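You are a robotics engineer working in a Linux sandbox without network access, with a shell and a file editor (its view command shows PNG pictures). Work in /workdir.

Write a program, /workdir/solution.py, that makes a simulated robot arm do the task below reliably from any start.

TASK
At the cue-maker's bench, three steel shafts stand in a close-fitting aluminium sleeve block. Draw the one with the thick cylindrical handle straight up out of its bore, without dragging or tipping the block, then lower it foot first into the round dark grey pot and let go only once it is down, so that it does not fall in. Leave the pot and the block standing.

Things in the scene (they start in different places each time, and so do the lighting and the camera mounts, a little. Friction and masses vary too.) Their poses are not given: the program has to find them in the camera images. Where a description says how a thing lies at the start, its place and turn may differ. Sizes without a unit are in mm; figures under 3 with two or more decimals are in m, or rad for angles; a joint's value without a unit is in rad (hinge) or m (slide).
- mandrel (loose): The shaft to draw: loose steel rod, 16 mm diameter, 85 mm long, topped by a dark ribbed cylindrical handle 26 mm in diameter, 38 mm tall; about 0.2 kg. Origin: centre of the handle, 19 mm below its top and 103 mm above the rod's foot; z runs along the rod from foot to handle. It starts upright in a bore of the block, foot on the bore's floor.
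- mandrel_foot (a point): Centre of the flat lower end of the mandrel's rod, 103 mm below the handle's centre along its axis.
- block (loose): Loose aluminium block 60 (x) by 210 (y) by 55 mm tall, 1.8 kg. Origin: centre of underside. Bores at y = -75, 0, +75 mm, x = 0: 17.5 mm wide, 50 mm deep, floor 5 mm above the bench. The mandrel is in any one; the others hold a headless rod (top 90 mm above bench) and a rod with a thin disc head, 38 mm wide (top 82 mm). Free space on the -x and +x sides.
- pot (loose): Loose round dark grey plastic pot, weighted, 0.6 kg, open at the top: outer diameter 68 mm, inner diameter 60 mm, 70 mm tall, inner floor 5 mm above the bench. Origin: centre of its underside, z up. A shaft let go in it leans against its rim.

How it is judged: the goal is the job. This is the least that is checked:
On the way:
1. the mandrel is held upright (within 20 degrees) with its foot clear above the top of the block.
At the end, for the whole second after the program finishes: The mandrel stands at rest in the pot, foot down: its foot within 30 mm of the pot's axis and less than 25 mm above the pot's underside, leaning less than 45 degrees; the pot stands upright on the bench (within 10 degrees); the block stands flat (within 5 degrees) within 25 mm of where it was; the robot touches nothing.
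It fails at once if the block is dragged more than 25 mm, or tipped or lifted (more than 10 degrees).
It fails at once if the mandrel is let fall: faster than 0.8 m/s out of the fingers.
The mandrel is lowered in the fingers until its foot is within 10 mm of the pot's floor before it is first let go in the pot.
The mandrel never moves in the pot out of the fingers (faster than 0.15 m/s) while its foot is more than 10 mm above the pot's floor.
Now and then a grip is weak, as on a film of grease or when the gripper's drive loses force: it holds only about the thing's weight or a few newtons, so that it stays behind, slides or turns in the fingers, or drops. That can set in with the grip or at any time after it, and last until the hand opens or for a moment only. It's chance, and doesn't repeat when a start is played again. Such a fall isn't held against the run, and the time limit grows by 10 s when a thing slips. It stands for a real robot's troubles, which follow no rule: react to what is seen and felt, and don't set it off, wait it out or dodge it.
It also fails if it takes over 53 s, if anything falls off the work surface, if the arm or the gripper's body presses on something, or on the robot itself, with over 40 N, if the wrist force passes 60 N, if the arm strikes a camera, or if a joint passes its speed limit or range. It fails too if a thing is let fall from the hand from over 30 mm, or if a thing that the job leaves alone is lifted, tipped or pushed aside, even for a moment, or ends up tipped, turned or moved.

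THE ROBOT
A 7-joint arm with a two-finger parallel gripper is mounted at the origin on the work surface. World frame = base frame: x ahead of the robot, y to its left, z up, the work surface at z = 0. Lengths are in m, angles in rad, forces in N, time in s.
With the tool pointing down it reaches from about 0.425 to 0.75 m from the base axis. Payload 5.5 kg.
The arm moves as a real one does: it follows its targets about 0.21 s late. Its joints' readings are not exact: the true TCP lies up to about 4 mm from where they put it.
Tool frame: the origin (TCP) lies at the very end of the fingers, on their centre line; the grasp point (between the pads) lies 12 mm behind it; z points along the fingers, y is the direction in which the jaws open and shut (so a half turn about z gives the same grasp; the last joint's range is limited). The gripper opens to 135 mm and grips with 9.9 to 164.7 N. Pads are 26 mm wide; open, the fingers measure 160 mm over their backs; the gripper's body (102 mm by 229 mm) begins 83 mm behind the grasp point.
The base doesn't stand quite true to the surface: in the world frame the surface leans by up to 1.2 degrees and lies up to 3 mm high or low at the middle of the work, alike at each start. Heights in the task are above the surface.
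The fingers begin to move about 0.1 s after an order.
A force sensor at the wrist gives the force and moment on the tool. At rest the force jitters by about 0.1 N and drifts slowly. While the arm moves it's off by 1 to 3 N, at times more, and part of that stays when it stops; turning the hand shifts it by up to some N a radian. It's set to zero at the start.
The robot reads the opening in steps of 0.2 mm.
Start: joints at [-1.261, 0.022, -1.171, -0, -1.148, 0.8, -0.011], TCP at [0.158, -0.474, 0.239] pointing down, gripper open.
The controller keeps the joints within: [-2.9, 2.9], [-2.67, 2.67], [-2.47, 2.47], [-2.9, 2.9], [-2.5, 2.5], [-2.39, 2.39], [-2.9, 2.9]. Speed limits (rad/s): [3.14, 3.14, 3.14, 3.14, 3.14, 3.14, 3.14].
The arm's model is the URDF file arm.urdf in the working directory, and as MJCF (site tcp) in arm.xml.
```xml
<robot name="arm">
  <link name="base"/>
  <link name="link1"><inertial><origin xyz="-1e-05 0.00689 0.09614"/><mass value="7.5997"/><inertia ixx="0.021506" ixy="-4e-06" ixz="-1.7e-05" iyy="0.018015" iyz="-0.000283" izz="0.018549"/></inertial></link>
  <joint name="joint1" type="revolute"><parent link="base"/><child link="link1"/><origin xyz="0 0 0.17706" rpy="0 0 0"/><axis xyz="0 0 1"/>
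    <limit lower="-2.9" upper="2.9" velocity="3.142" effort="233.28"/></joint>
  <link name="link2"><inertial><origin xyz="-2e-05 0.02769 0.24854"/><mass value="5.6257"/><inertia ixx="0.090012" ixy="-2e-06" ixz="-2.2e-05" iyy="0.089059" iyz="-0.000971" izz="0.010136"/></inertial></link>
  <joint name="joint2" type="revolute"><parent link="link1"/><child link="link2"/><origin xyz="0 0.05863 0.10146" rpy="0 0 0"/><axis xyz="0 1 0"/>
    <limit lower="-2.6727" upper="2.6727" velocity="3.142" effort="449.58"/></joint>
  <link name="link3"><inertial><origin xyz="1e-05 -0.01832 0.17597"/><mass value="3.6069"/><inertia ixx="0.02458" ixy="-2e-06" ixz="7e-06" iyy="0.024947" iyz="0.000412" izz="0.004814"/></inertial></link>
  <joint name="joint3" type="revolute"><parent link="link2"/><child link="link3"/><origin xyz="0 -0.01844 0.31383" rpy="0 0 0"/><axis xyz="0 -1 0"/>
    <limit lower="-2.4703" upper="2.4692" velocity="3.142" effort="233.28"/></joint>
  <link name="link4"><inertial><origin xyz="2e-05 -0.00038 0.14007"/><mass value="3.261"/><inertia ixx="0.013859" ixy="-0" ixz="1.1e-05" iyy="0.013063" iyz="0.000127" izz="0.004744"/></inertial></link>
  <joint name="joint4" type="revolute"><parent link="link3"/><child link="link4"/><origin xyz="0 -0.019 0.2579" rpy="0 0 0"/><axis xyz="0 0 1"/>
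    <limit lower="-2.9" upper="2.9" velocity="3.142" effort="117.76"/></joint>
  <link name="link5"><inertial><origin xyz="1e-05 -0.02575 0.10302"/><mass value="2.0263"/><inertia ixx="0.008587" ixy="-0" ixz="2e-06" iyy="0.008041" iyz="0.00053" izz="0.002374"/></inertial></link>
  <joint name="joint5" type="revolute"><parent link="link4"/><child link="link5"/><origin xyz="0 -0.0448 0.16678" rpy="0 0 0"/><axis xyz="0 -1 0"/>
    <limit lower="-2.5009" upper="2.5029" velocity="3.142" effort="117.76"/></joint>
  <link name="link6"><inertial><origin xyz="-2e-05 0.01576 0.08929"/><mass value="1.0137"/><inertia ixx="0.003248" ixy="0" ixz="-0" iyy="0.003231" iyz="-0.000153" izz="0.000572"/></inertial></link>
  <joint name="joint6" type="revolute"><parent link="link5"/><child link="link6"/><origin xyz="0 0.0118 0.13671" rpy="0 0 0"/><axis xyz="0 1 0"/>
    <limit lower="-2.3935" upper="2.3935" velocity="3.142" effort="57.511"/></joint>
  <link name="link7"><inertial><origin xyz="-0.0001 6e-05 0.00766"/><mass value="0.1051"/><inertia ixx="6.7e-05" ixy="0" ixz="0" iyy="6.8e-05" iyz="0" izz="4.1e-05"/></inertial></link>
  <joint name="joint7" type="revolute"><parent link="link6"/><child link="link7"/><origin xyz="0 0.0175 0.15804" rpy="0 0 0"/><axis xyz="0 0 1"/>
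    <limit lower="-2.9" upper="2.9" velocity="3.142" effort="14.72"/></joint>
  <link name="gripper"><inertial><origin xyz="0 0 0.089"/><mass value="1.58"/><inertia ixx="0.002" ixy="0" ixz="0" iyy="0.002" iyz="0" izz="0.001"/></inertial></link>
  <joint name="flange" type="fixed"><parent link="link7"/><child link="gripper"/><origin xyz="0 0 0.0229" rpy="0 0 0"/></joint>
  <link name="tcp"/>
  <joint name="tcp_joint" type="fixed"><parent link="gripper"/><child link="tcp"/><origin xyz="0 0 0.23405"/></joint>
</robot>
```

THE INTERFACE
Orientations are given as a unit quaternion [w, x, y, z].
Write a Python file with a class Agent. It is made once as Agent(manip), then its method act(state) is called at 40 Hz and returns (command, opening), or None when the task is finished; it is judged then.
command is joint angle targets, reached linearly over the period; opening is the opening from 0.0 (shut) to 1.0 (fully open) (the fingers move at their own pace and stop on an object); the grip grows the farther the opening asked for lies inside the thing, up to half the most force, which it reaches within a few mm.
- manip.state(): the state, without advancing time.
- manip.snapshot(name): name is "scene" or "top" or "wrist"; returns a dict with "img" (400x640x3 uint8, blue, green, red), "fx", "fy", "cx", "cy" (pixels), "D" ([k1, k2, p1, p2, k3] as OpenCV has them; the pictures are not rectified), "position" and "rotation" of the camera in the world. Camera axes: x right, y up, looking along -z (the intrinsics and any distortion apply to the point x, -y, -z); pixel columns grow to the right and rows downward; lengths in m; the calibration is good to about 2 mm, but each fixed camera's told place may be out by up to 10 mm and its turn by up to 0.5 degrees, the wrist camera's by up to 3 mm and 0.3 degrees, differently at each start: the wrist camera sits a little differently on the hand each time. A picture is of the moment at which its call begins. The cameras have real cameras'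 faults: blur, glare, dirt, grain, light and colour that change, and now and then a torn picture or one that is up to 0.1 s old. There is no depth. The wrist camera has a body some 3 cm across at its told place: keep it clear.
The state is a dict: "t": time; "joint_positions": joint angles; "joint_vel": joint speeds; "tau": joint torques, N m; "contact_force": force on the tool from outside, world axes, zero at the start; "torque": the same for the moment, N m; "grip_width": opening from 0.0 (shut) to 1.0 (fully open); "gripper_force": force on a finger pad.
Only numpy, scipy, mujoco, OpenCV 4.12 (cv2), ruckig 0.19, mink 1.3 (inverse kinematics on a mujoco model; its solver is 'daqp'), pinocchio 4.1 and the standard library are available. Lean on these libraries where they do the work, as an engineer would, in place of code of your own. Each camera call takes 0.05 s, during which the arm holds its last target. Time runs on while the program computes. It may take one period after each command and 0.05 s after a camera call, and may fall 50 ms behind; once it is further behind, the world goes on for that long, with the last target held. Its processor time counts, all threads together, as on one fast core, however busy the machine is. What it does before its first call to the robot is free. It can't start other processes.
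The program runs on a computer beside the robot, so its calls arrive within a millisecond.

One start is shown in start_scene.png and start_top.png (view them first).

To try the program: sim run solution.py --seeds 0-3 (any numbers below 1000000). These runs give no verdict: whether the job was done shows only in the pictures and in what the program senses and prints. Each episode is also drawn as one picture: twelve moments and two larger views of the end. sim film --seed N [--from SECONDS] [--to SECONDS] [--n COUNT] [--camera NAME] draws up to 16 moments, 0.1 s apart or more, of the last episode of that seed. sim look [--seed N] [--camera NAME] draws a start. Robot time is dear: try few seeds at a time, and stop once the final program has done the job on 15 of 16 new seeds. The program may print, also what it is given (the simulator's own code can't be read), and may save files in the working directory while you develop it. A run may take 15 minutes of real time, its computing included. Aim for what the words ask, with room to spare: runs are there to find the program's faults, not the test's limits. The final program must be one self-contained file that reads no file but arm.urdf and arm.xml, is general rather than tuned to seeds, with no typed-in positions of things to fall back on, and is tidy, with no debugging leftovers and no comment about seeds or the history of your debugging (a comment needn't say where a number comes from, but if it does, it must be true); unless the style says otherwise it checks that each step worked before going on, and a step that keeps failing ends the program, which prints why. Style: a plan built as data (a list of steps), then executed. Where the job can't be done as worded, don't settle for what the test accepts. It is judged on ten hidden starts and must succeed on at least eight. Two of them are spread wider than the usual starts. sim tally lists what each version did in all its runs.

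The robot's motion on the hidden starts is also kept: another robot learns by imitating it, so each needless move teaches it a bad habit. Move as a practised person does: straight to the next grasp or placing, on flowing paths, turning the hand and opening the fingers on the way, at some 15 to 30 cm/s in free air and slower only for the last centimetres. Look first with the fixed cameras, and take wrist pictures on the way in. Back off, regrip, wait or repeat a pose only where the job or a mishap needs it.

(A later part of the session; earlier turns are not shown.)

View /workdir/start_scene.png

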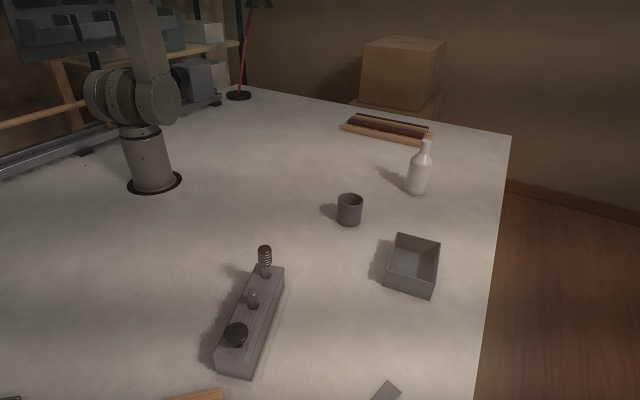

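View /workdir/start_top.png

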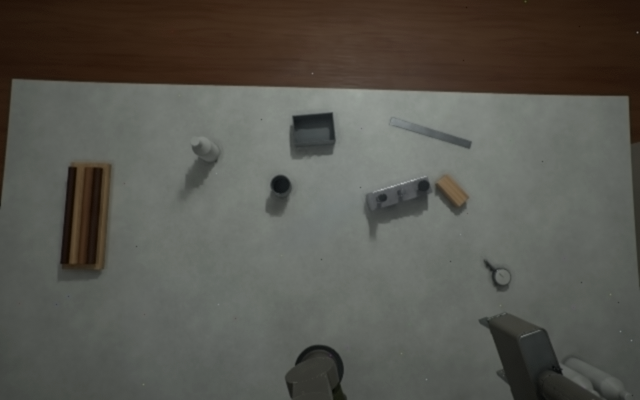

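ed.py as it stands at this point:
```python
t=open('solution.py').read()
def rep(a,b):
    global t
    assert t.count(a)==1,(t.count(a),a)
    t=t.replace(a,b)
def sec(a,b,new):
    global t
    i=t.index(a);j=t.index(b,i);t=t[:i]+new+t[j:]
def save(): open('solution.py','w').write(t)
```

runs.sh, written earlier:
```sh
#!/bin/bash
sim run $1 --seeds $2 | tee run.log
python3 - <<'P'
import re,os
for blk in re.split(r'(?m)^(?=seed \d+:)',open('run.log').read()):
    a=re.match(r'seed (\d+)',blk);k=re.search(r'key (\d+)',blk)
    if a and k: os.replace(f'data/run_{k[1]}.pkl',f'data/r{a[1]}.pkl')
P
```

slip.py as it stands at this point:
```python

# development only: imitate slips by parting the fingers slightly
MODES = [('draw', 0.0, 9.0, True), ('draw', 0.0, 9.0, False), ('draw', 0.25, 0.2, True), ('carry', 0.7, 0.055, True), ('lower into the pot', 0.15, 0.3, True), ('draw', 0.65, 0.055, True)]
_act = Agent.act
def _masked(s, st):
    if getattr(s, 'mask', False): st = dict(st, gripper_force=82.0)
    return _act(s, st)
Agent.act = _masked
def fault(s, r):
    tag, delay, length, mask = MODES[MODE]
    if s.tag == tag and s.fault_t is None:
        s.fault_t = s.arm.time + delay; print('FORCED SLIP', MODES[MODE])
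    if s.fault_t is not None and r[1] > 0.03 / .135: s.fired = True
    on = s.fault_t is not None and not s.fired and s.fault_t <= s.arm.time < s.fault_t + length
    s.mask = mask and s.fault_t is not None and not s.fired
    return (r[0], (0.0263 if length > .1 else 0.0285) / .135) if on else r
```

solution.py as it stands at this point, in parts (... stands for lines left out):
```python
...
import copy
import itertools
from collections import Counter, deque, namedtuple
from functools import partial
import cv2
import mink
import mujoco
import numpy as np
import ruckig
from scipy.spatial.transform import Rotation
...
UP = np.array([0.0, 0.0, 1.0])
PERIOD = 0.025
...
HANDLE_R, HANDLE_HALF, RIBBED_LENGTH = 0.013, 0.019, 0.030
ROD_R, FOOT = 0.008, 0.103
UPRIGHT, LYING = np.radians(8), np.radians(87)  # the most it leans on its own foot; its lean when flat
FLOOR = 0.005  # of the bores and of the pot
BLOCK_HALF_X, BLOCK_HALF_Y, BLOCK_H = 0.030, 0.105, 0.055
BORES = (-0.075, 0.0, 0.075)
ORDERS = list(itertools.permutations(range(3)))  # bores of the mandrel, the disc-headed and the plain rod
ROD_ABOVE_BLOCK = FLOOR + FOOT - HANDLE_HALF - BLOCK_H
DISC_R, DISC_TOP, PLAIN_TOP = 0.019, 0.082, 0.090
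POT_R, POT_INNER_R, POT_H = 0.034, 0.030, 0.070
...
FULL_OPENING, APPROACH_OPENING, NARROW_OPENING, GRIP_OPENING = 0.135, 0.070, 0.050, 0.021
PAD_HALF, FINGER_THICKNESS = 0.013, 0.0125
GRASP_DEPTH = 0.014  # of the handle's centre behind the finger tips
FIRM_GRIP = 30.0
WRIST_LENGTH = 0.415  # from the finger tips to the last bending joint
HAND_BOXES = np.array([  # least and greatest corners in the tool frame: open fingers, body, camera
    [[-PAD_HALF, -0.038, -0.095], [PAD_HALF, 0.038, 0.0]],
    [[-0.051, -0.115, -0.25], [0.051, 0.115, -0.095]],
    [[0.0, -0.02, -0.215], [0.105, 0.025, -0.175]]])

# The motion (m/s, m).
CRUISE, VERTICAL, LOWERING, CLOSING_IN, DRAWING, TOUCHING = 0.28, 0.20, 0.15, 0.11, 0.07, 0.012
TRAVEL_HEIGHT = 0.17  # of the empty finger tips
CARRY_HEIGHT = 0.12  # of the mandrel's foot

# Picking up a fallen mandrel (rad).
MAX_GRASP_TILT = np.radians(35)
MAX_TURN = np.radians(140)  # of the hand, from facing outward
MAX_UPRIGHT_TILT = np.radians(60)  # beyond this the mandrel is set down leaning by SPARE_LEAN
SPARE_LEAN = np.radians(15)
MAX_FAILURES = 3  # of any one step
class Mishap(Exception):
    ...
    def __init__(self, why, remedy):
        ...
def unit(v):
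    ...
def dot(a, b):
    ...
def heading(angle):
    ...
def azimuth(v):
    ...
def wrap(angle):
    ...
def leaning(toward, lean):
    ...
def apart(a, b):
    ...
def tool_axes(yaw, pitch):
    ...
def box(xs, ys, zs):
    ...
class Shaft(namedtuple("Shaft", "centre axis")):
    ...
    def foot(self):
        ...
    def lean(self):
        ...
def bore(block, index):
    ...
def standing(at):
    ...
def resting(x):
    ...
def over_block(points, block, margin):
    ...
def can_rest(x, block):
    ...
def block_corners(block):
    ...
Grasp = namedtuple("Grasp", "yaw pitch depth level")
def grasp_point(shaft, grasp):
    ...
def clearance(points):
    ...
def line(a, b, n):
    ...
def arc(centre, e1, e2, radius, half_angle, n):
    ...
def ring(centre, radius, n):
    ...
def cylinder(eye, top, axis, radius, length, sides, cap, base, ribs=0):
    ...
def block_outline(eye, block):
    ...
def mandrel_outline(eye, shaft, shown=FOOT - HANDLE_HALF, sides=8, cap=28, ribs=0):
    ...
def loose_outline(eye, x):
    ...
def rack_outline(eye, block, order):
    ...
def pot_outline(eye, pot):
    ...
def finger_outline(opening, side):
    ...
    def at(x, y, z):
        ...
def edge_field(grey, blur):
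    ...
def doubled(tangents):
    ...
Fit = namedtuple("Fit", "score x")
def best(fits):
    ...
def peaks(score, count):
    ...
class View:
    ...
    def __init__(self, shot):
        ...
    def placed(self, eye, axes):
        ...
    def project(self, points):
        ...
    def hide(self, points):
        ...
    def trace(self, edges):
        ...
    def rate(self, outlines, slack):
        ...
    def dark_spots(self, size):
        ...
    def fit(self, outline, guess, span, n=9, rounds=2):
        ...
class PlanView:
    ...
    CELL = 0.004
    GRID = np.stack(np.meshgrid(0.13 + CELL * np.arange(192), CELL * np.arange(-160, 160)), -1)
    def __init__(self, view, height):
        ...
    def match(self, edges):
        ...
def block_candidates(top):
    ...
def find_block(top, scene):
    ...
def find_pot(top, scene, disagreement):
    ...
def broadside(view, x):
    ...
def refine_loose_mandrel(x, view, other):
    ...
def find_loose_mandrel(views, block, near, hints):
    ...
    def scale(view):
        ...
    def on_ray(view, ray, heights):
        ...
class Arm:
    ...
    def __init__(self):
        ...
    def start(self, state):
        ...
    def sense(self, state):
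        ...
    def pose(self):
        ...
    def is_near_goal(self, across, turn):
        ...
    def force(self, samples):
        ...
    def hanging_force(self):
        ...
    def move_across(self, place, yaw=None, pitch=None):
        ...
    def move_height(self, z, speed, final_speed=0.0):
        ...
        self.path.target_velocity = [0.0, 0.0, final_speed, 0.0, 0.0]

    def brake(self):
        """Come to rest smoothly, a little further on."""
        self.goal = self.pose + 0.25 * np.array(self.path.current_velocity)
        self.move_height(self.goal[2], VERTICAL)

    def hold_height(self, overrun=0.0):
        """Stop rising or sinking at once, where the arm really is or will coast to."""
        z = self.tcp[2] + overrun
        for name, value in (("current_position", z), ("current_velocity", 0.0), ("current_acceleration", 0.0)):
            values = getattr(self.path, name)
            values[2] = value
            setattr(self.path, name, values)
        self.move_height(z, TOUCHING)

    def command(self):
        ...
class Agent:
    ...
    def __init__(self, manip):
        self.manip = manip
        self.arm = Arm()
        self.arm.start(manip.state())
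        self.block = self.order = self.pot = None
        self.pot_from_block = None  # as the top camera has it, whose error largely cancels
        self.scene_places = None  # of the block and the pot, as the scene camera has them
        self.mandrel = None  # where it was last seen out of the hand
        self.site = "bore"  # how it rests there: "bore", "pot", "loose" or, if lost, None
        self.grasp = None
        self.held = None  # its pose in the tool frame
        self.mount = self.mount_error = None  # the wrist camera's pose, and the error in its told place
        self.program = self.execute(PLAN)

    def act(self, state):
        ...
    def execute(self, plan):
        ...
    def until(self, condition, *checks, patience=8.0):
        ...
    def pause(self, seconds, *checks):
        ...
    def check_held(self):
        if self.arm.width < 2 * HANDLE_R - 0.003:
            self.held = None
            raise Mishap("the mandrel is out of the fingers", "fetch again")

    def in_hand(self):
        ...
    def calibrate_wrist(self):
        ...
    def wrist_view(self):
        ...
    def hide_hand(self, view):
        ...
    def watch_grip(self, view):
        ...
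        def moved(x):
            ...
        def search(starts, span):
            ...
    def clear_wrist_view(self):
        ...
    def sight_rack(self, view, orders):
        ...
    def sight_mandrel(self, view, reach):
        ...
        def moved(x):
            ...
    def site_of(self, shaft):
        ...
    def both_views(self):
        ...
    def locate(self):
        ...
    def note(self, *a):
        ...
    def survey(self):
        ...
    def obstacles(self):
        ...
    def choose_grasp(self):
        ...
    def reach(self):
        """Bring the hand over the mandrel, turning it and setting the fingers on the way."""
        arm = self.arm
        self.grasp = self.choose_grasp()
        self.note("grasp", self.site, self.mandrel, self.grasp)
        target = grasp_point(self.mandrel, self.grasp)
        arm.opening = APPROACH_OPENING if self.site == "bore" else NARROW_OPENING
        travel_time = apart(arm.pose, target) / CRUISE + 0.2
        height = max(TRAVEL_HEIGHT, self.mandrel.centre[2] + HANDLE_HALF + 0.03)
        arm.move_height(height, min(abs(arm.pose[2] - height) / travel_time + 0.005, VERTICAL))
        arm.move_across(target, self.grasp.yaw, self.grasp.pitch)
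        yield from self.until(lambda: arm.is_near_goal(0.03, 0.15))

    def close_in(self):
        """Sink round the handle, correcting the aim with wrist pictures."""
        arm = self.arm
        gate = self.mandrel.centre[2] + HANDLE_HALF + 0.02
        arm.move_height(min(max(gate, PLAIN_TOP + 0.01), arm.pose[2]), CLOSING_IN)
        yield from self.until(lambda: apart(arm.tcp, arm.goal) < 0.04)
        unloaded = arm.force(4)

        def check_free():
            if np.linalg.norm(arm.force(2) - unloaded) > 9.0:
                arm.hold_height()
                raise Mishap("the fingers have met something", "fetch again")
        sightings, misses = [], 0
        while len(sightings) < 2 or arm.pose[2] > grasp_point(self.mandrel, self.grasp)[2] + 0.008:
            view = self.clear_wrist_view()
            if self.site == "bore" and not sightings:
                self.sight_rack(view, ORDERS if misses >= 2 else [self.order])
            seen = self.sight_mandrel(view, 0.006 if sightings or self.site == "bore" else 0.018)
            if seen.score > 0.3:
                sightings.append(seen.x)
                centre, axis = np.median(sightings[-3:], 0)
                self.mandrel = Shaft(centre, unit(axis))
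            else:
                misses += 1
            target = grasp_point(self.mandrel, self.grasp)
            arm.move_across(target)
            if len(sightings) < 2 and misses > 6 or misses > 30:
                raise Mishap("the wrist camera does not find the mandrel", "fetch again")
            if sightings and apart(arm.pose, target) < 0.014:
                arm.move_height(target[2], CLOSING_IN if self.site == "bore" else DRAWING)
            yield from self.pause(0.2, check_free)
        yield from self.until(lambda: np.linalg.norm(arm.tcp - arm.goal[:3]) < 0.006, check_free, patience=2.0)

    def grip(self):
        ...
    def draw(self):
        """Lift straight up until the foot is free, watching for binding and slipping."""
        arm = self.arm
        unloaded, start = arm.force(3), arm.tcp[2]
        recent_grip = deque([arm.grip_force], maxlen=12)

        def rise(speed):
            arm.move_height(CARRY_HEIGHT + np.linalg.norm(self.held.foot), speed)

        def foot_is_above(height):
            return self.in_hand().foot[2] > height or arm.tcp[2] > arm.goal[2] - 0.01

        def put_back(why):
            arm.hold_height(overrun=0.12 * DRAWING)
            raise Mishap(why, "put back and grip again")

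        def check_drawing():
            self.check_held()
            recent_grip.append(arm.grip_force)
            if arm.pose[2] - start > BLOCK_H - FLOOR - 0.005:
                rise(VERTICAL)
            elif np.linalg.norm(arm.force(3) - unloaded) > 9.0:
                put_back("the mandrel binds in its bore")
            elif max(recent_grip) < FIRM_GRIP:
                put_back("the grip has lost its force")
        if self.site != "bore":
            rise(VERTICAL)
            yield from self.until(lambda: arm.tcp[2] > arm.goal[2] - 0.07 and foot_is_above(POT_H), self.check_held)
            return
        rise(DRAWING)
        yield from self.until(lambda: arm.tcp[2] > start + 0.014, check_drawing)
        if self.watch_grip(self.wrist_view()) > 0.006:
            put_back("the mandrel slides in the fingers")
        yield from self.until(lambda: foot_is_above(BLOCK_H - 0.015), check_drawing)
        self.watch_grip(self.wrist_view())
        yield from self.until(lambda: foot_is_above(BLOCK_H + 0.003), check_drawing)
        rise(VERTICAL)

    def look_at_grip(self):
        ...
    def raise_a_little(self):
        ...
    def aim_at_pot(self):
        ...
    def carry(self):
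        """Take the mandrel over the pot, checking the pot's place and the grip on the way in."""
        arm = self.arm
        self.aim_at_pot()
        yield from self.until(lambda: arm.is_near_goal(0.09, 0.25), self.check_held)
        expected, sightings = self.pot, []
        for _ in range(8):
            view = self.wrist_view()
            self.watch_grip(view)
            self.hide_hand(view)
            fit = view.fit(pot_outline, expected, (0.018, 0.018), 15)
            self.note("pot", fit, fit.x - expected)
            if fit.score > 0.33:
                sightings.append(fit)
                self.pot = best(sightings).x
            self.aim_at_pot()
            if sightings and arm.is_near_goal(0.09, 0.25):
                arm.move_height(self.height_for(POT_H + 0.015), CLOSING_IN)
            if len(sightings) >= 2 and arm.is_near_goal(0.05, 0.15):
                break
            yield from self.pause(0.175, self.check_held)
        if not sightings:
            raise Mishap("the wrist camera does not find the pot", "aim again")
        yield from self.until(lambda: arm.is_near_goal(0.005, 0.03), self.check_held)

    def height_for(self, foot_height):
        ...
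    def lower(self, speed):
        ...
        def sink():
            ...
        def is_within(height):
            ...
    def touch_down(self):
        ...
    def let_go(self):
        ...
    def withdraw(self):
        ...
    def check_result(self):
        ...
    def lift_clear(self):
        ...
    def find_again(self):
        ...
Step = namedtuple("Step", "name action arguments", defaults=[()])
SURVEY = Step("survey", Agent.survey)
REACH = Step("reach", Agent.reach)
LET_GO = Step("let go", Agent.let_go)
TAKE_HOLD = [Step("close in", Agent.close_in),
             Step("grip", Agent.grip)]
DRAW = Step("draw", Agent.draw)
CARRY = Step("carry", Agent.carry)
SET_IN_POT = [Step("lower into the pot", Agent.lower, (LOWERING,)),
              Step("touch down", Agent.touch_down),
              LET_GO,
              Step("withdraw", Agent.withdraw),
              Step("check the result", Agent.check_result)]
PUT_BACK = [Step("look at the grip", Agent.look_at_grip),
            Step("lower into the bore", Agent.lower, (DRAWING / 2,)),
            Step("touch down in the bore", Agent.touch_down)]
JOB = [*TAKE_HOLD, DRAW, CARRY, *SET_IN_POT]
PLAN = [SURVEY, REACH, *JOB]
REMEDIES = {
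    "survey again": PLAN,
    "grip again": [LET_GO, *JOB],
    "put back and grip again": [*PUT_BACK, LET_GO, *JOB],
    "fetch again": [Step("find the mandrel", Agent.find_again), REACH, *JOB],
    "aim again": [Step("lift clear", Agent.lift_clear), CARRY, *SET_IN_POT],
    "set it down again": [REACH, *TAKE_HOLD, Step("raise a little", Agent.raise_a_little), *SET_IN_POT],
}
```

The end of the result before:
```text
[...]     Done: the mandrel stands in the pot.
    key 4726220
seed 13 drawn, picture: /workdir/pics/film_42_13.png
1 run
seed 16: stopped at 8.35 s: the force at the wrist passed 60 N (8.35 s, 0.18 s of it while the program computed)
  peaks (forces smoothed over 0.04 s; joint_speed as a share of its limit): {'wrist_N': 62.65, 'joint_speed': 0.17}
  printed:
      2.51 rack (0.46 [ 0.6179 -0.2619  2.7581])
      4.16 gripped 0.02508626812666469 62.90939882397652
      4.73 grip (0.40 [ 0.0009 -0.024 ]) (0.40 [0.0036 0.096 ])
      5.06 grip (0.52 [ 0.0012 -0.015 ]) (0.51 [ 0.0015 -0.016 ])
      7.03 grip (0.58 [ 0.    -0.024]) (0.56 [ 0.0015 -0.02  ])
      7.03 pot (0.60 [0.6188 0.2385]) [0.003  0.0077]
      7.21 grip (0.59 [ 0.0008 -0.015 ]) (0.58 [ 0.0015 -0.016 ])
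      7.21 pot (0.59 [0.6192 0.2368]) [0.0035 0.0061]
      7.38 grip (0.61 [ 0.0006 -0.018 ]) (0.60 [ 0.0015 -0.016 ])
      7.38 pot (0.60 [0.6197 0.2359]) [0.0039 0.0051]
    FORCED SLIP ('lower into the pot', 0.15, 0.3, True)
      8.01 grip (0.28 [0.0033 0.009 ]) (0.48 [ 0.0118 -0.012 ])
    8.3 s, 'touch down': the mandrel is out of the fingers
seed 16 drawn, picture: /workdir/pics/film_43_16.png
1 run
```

```bash
cd /workdir; python3 plot.py 13:4:11 12:0:15; sim film --seed 16 --from 7.7 --to 8.35 --n 6 --camera wrist
```

View /workdir/pics/a.png

```text
picture: /workdir/pics/part_1_16.png
```

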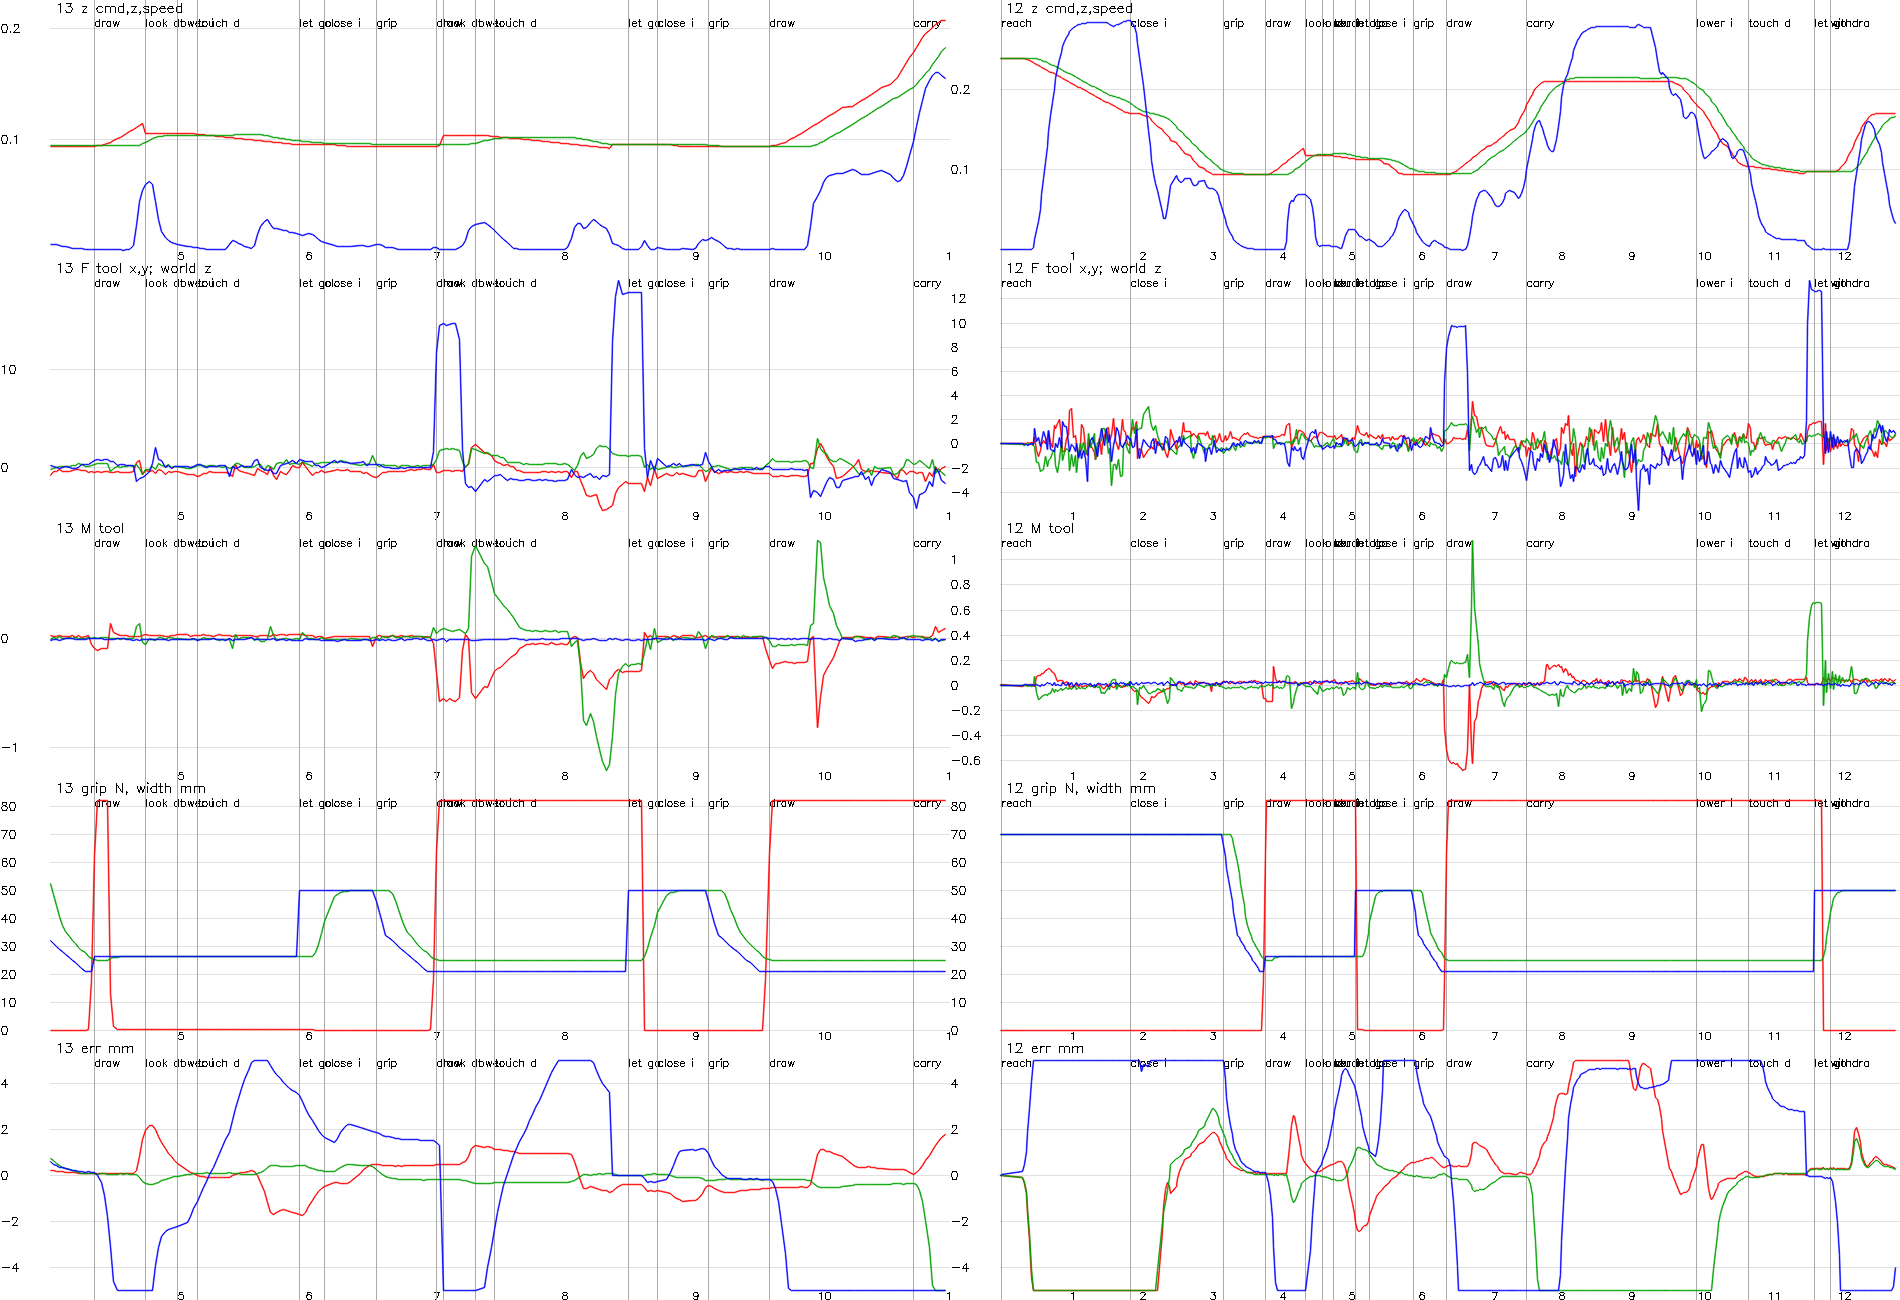

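```bash
cd /workdir; python3 - <<'E'
from ed import *
rep('''        unloaded, start = arm.force(3), arm.tcp[2]
''','''        start = arm.tcp[2]
''')
rep('''            if arm.pose[2] - start > BLOCK_H - FLOOR - 0.005:
                rise(VERTICAL)
            elif np.linalg.norm(arm.force(3) - unloaded) > 9.0:''','''            load = arm.force(3) - self.unloaded
            if arm.pose[2] - start > BLOCK_H - FLOOR - 0.005:
                rise(VERTICAL)
            elif max(np.hypot(load[0], load[1]), -load[2]) > 9.0:''')
rep('''        unloaded = arm.force(4)
''','''        self.unloaded = arm.force(4)
''')
rep('arm.force(2) - unloaded','arm.force(2) - self.unloaded')
rep('''        self.grasp = None
''','''        self.grasp = None
        self.unloaded = None  # the wrist force just before grasping
''')
rep('''        if self.arm.width < 2 * HANDLE_R - 0.003:
            self.held = None
''','''        arm = self.arm
        if arm.width < 2 * HANDLE_R - 0.0025:
            if arm.goal[2] < arm.tcp[2] - 0.005:
                arm.hold_height(0.008)  # or the shut fingers would come down on the handle
            self.held = None
''')
rep('''    def hold_height(self, overrun=0.0):
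        """Stop rising or sinking at once, where the arm really is or will coast to."""
        z = self.tcp[2] + overrun''','''    def hold_height(self, above=0.0):
        """Stop rising or sinking at once, where the arm really is or a little above."""
        z = self.tcp[2] + above''')
rep('arm.hold_height(overrun=0.12 * DRAWING)','arm.hold_height(0.12 * DRAWING)  # where the arm coasts to')
rep('0.28, 0.20, 0.15, 0.11','0.28, 0.20, 0.13, 0.11')
rep('/ CRUISE + 0.2','/ CRUISE + 0.3')
rep('arm.is_near_goal(0.03, 0.15)','arm.is_near_goal(0.05, 0.15)')
save()
E
sed -i "s/('lower into the pot', 0.15, 0.3, True)/('lower into the pot', 0.0, 0.17, True)/" slip.py
cat solution.py wrap.py > dev.py; i=16; for m in 4 2 3 5; do (cat dev.py slip.py; echo MODE=$m) > devslip.py; ./runs.sh devslip.py $i | grep -v ' mandrel (\|0.03 \| pot ('; i=$((i+1)); done
```

```text
seed 16: ran (18.92 s, 2.2 s of it while the program computed)
  peaks (forces smoothed over 0.04 s; joint_speed as a share of its limit): {'wrist_N': 9.65, 'joint_speed': 0.17}
  printed:
      2.45 rack (0.46 [ 0.6181 -0.2608  2.7556])
      4.10 gripped 0.02508626812666469 62.80607029795647
      4.67 grip (0.39 [ 0.0009 -0.024 ]) (0.39 [0.0033 0.092 ])
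      5.00 grip (0.52 [ 0.0012 -0.018 ]) (0.52 [ 0.0015 -0.016 ])
      6.97 grip (0.58 [ 0.    -0.024]) (0.50 [0.0015 0.012 ])
      7.33 grip (0.60 [ 0.0006 -0.015 ]) (0.58 [ 0.0015 -0.016 ])
    FORCED SLIP ('lower into the pot', 0.0, 0.17, True)
    7.9 s, 'lower into the pot': the mandrel is out of the fingers
      9.45 search (0.36 [0.6453 0.2553 0.6292 0.4617 0.    ])
      9.57 again (0.37 [0.6453 0.2553 0.6292 0.4617 0.    ])
    9.6 s, 'find the mandrel': the mandrel has dropped into the pot
      9.57 grasp pot Shaft(centre=array([0.6453, 0.2553, 0.0958]), axis=array([0.3601, 0.2621, 0.8953])) Grasp(yaw=np.float64(0.6291543316174462), pitch=0.0, depth=0.014, level=0.0)
      12.35 gripped 0.02508626812666469 67.45141178369522
      15.03 down [0.6078 0.229  0.0028] [ 0.45    0.4155 10.0845]
      17.50 search (0.38 [0.6446 0.2564 0.6247 0.5422 0.    ])
      17.62 again (0.37 [0.6446 0.2564 0.6136 0.5422 0.    ])
    Done: the mandrel stands in the pot.
    key 4464059
seed 16 drawn, picture: /workdir/pics/film_44_16.png
1 run
seed 17: ran (14.54 s, 0.19 s of it while the program computed)
  peaks (forces smoothed over 0.04 s; joint_speed as a share of its limit): {'wrist_N': 12.47, 'joint_speed': 0.18}
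  printed:
      2.44 rack (0.43 [ 0.5046 -0.1674  0.9037])
      4.02 gripped 0.02508626812666469 62.712592128664255
    FORCED SLIP ('draw', 0.25, 0.2, True)
      4.59 grip (0.24 [-0.0032 -0.075 ]) (0.48 [ 0.0132 -0.1   ])
    4.6 s, 'draw': the mandrel slides in the fingers
      4.84 grip (0.55 [0.0006 0.012 ]) (0.53 [0.0015 0.012 ])
      6.14 down [ 0.5736 -0.216   0.0058] [ 0.4253  0.2219 12.7932]
      6.37 rack (0.50 [ 0.5046 -0.1668  0.8966])
      7.42 gripped 0.02508626812666469 63.46070336177945
      7.99 grip (0.49 [ 0.0002 -0.063 ]) (0.47 [0.003 0.016])
      8.32 grip (0.54 [ 0.0005 -0.024 ]) (0.54 [ 0.0021 -0.008 ])
      9.59 grip (0.70 [ 0.0018 -0.015 ]) (0.70 [ 0.0018 -0.016 ])
      9.77 grip (0.70 [ 0.0018 -0.015 ]) (0.70 [ 0.0018 -0.016 ])
      9.94 grip (0.63 [ 0.0018 -0.015 ]) (0.63 [ 0.0018 -0.016 ])
      10.64 grip (0.52 [ 0.002 -0.015]) (0.52 [ 0.0018 -0.016 ])
      12.04 down [0.5777 0.0931 0.0067] [-1.5552 -0.4832 11.5037]
    Done: the mandrel stands in the pot.
    key 4742282
seed 17 drawn, picture: /workdir/pics/film_45_17.png
1 run
seed 18: ran (39.67 s, 6.92 s of it while the program computed)
  peaks (forces smoothed over 0.04 s; joint_speed as a share of its limit): {'wrist_N': 5.82, 'joint_speed': 0.43}
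  printed:
      2.88 rack (0.43 [ 0.5083 -0.0544  1.8677])
      4.53 gripped 0.02508626812666469 62.526350654661655
      5.10 grip (0.41 [-0.0029 -0.075 ]) (0.33 [0.0015 0.06  ])
      5.40 grip (0.46 [-0.0009 -0.021 ]) (0.34 [0.0015 0.06  ])
    FORCED SLIP ('carry', 0.7, 0.055, True)
    6.6 s, 'carry': the mandrel is out of the fingers
      8.60 search (0.36 [0.597  0.1757 1.2328 1.5184 0.    ])
      8.72 again (0.39 [0.5925 0.1663 1.2328 1.5184 0.    ])
      8.72 grasp loose Shaft(centre=array([0.5925, 0.1663, 0.0134]), axis=array([0.3311, 0.9421, 0.0523])) Grasp(yaw=np.float64(1.2328415878382786), pitch=np.float64(0.12217304763960306), depth=0.014, level=0.0)
      13.72 gripped 0.02493045279668541 52.77998447173559
      16.90 grip (0.36 [ 0.0008 -0.075 ]) (0.35 [ 0.0138 -0.004 ])
      17.07 grip (0.36 [ 0.0006 -0.075 ]) (0.37 [ 0.0069 -0.068 ])
      17.25 grip (0.40 [ 0.0005 -0.075 ]) (0.37 [ 0.0066 -0.044 ])
      17.88 grip (0.39 [ 0.0006 -0.075 ]) (0.37 [ 0.0066 -0.052 ])
      22.91 search (0.23 [0.7246 0.4049 3.1305 1.5184 0.    ])
      24.44 search (0.23 [0.6288 0.2533 1.8611 0.0479 0.    ])
    24.4 s, 'check the result': cannot see the mandrel at rest
      26.98 search (0.33 [0.6287 0.2567 4.1621 0.0178 0.    ])
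      27.11 again (0.35 [0.632  0.2618 4.3955 0.0234 0.    ])
      27.11 grasp loose Shaft(centre=array([0.632 , 0.2618, 0.1032]), axis=array([-0.0073, -0.0222,  0.9997])) Grasp(yaw=np.float64(0.39276478709525353), pitch=0.0, depth=0.014, level=0.0)
      31.36 gripped 0.026800236756436814 31.766982302069664
      32.16 grip (0.34 [ 0.0023 -0.027 ]) (0.35 [0.0057 0.088 ])
      32.33 grip (0.35 [0.0037 0.015 ]) (0.35 [0.0042 0.016 ])
      33.16 grip (0.34 [ 0.0023 -0.027 ]) (0.36 [-0.0009 -0.0998])
      35.61 down [ 0.6175  0.2266 -0.0002] [ 0.1618 -0.8486  5.757 ]
      38.24 search (0.33 [0.6446 0.2491 0.8127 0.4752 0.    ])
      38.37 again (0.33 [0.6446 0.2491 0.8127 0.4752 0.    ])
    Done: the mandrel stands in the pot.
    key 4602132
seed 18 drawn, picture: /workdir/pics/film_46_18.png
1 run
seed 19: ran (12.0 s, 0.33 s of it while the program computed)
  peaks (forces smoothed over 0.04 s; joint_speed as a share of its limit): {'wrist_N': 11.6, 'joint_speed': 0.19}
  printed:
      2.90 rack (0.49 [ 0.6101 -0.1165  0.8005])
      4.53 gripped 0.02508626812666469 62.95423747971654
    FORCED SLIP ('draw', 0.65, 0.055, True)
      5.10 grip (0.45 [-0.0023 -0.075 ]) (0.36 [0.0015 0.1   ])
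      5.42 grip (0.25 [ 0.0026 -0.015 ]) (0.48 [ 0.0165 -0.048 ])
      7.25 grip (0.63 [0.0009 0.033 ]) (0.62 [0.0015 0.032 ])
      7.60 grip (0.62 [0.0015 0.033 ]) (0.62 [0.0015 0.032 ])
      8.28 grip (0.53 [0.0014 0.033 ]) (0.53 [0.0015 0.032 ])
      9.50 down [0.546  0.3066 0.0087] [-0.2412  0.147  10.9228]
    Done: the mandrel stands in the pot.
    key 4740293
seed 19 drawn, picture: /workdir/pics/film_47_19.png
1 run
```

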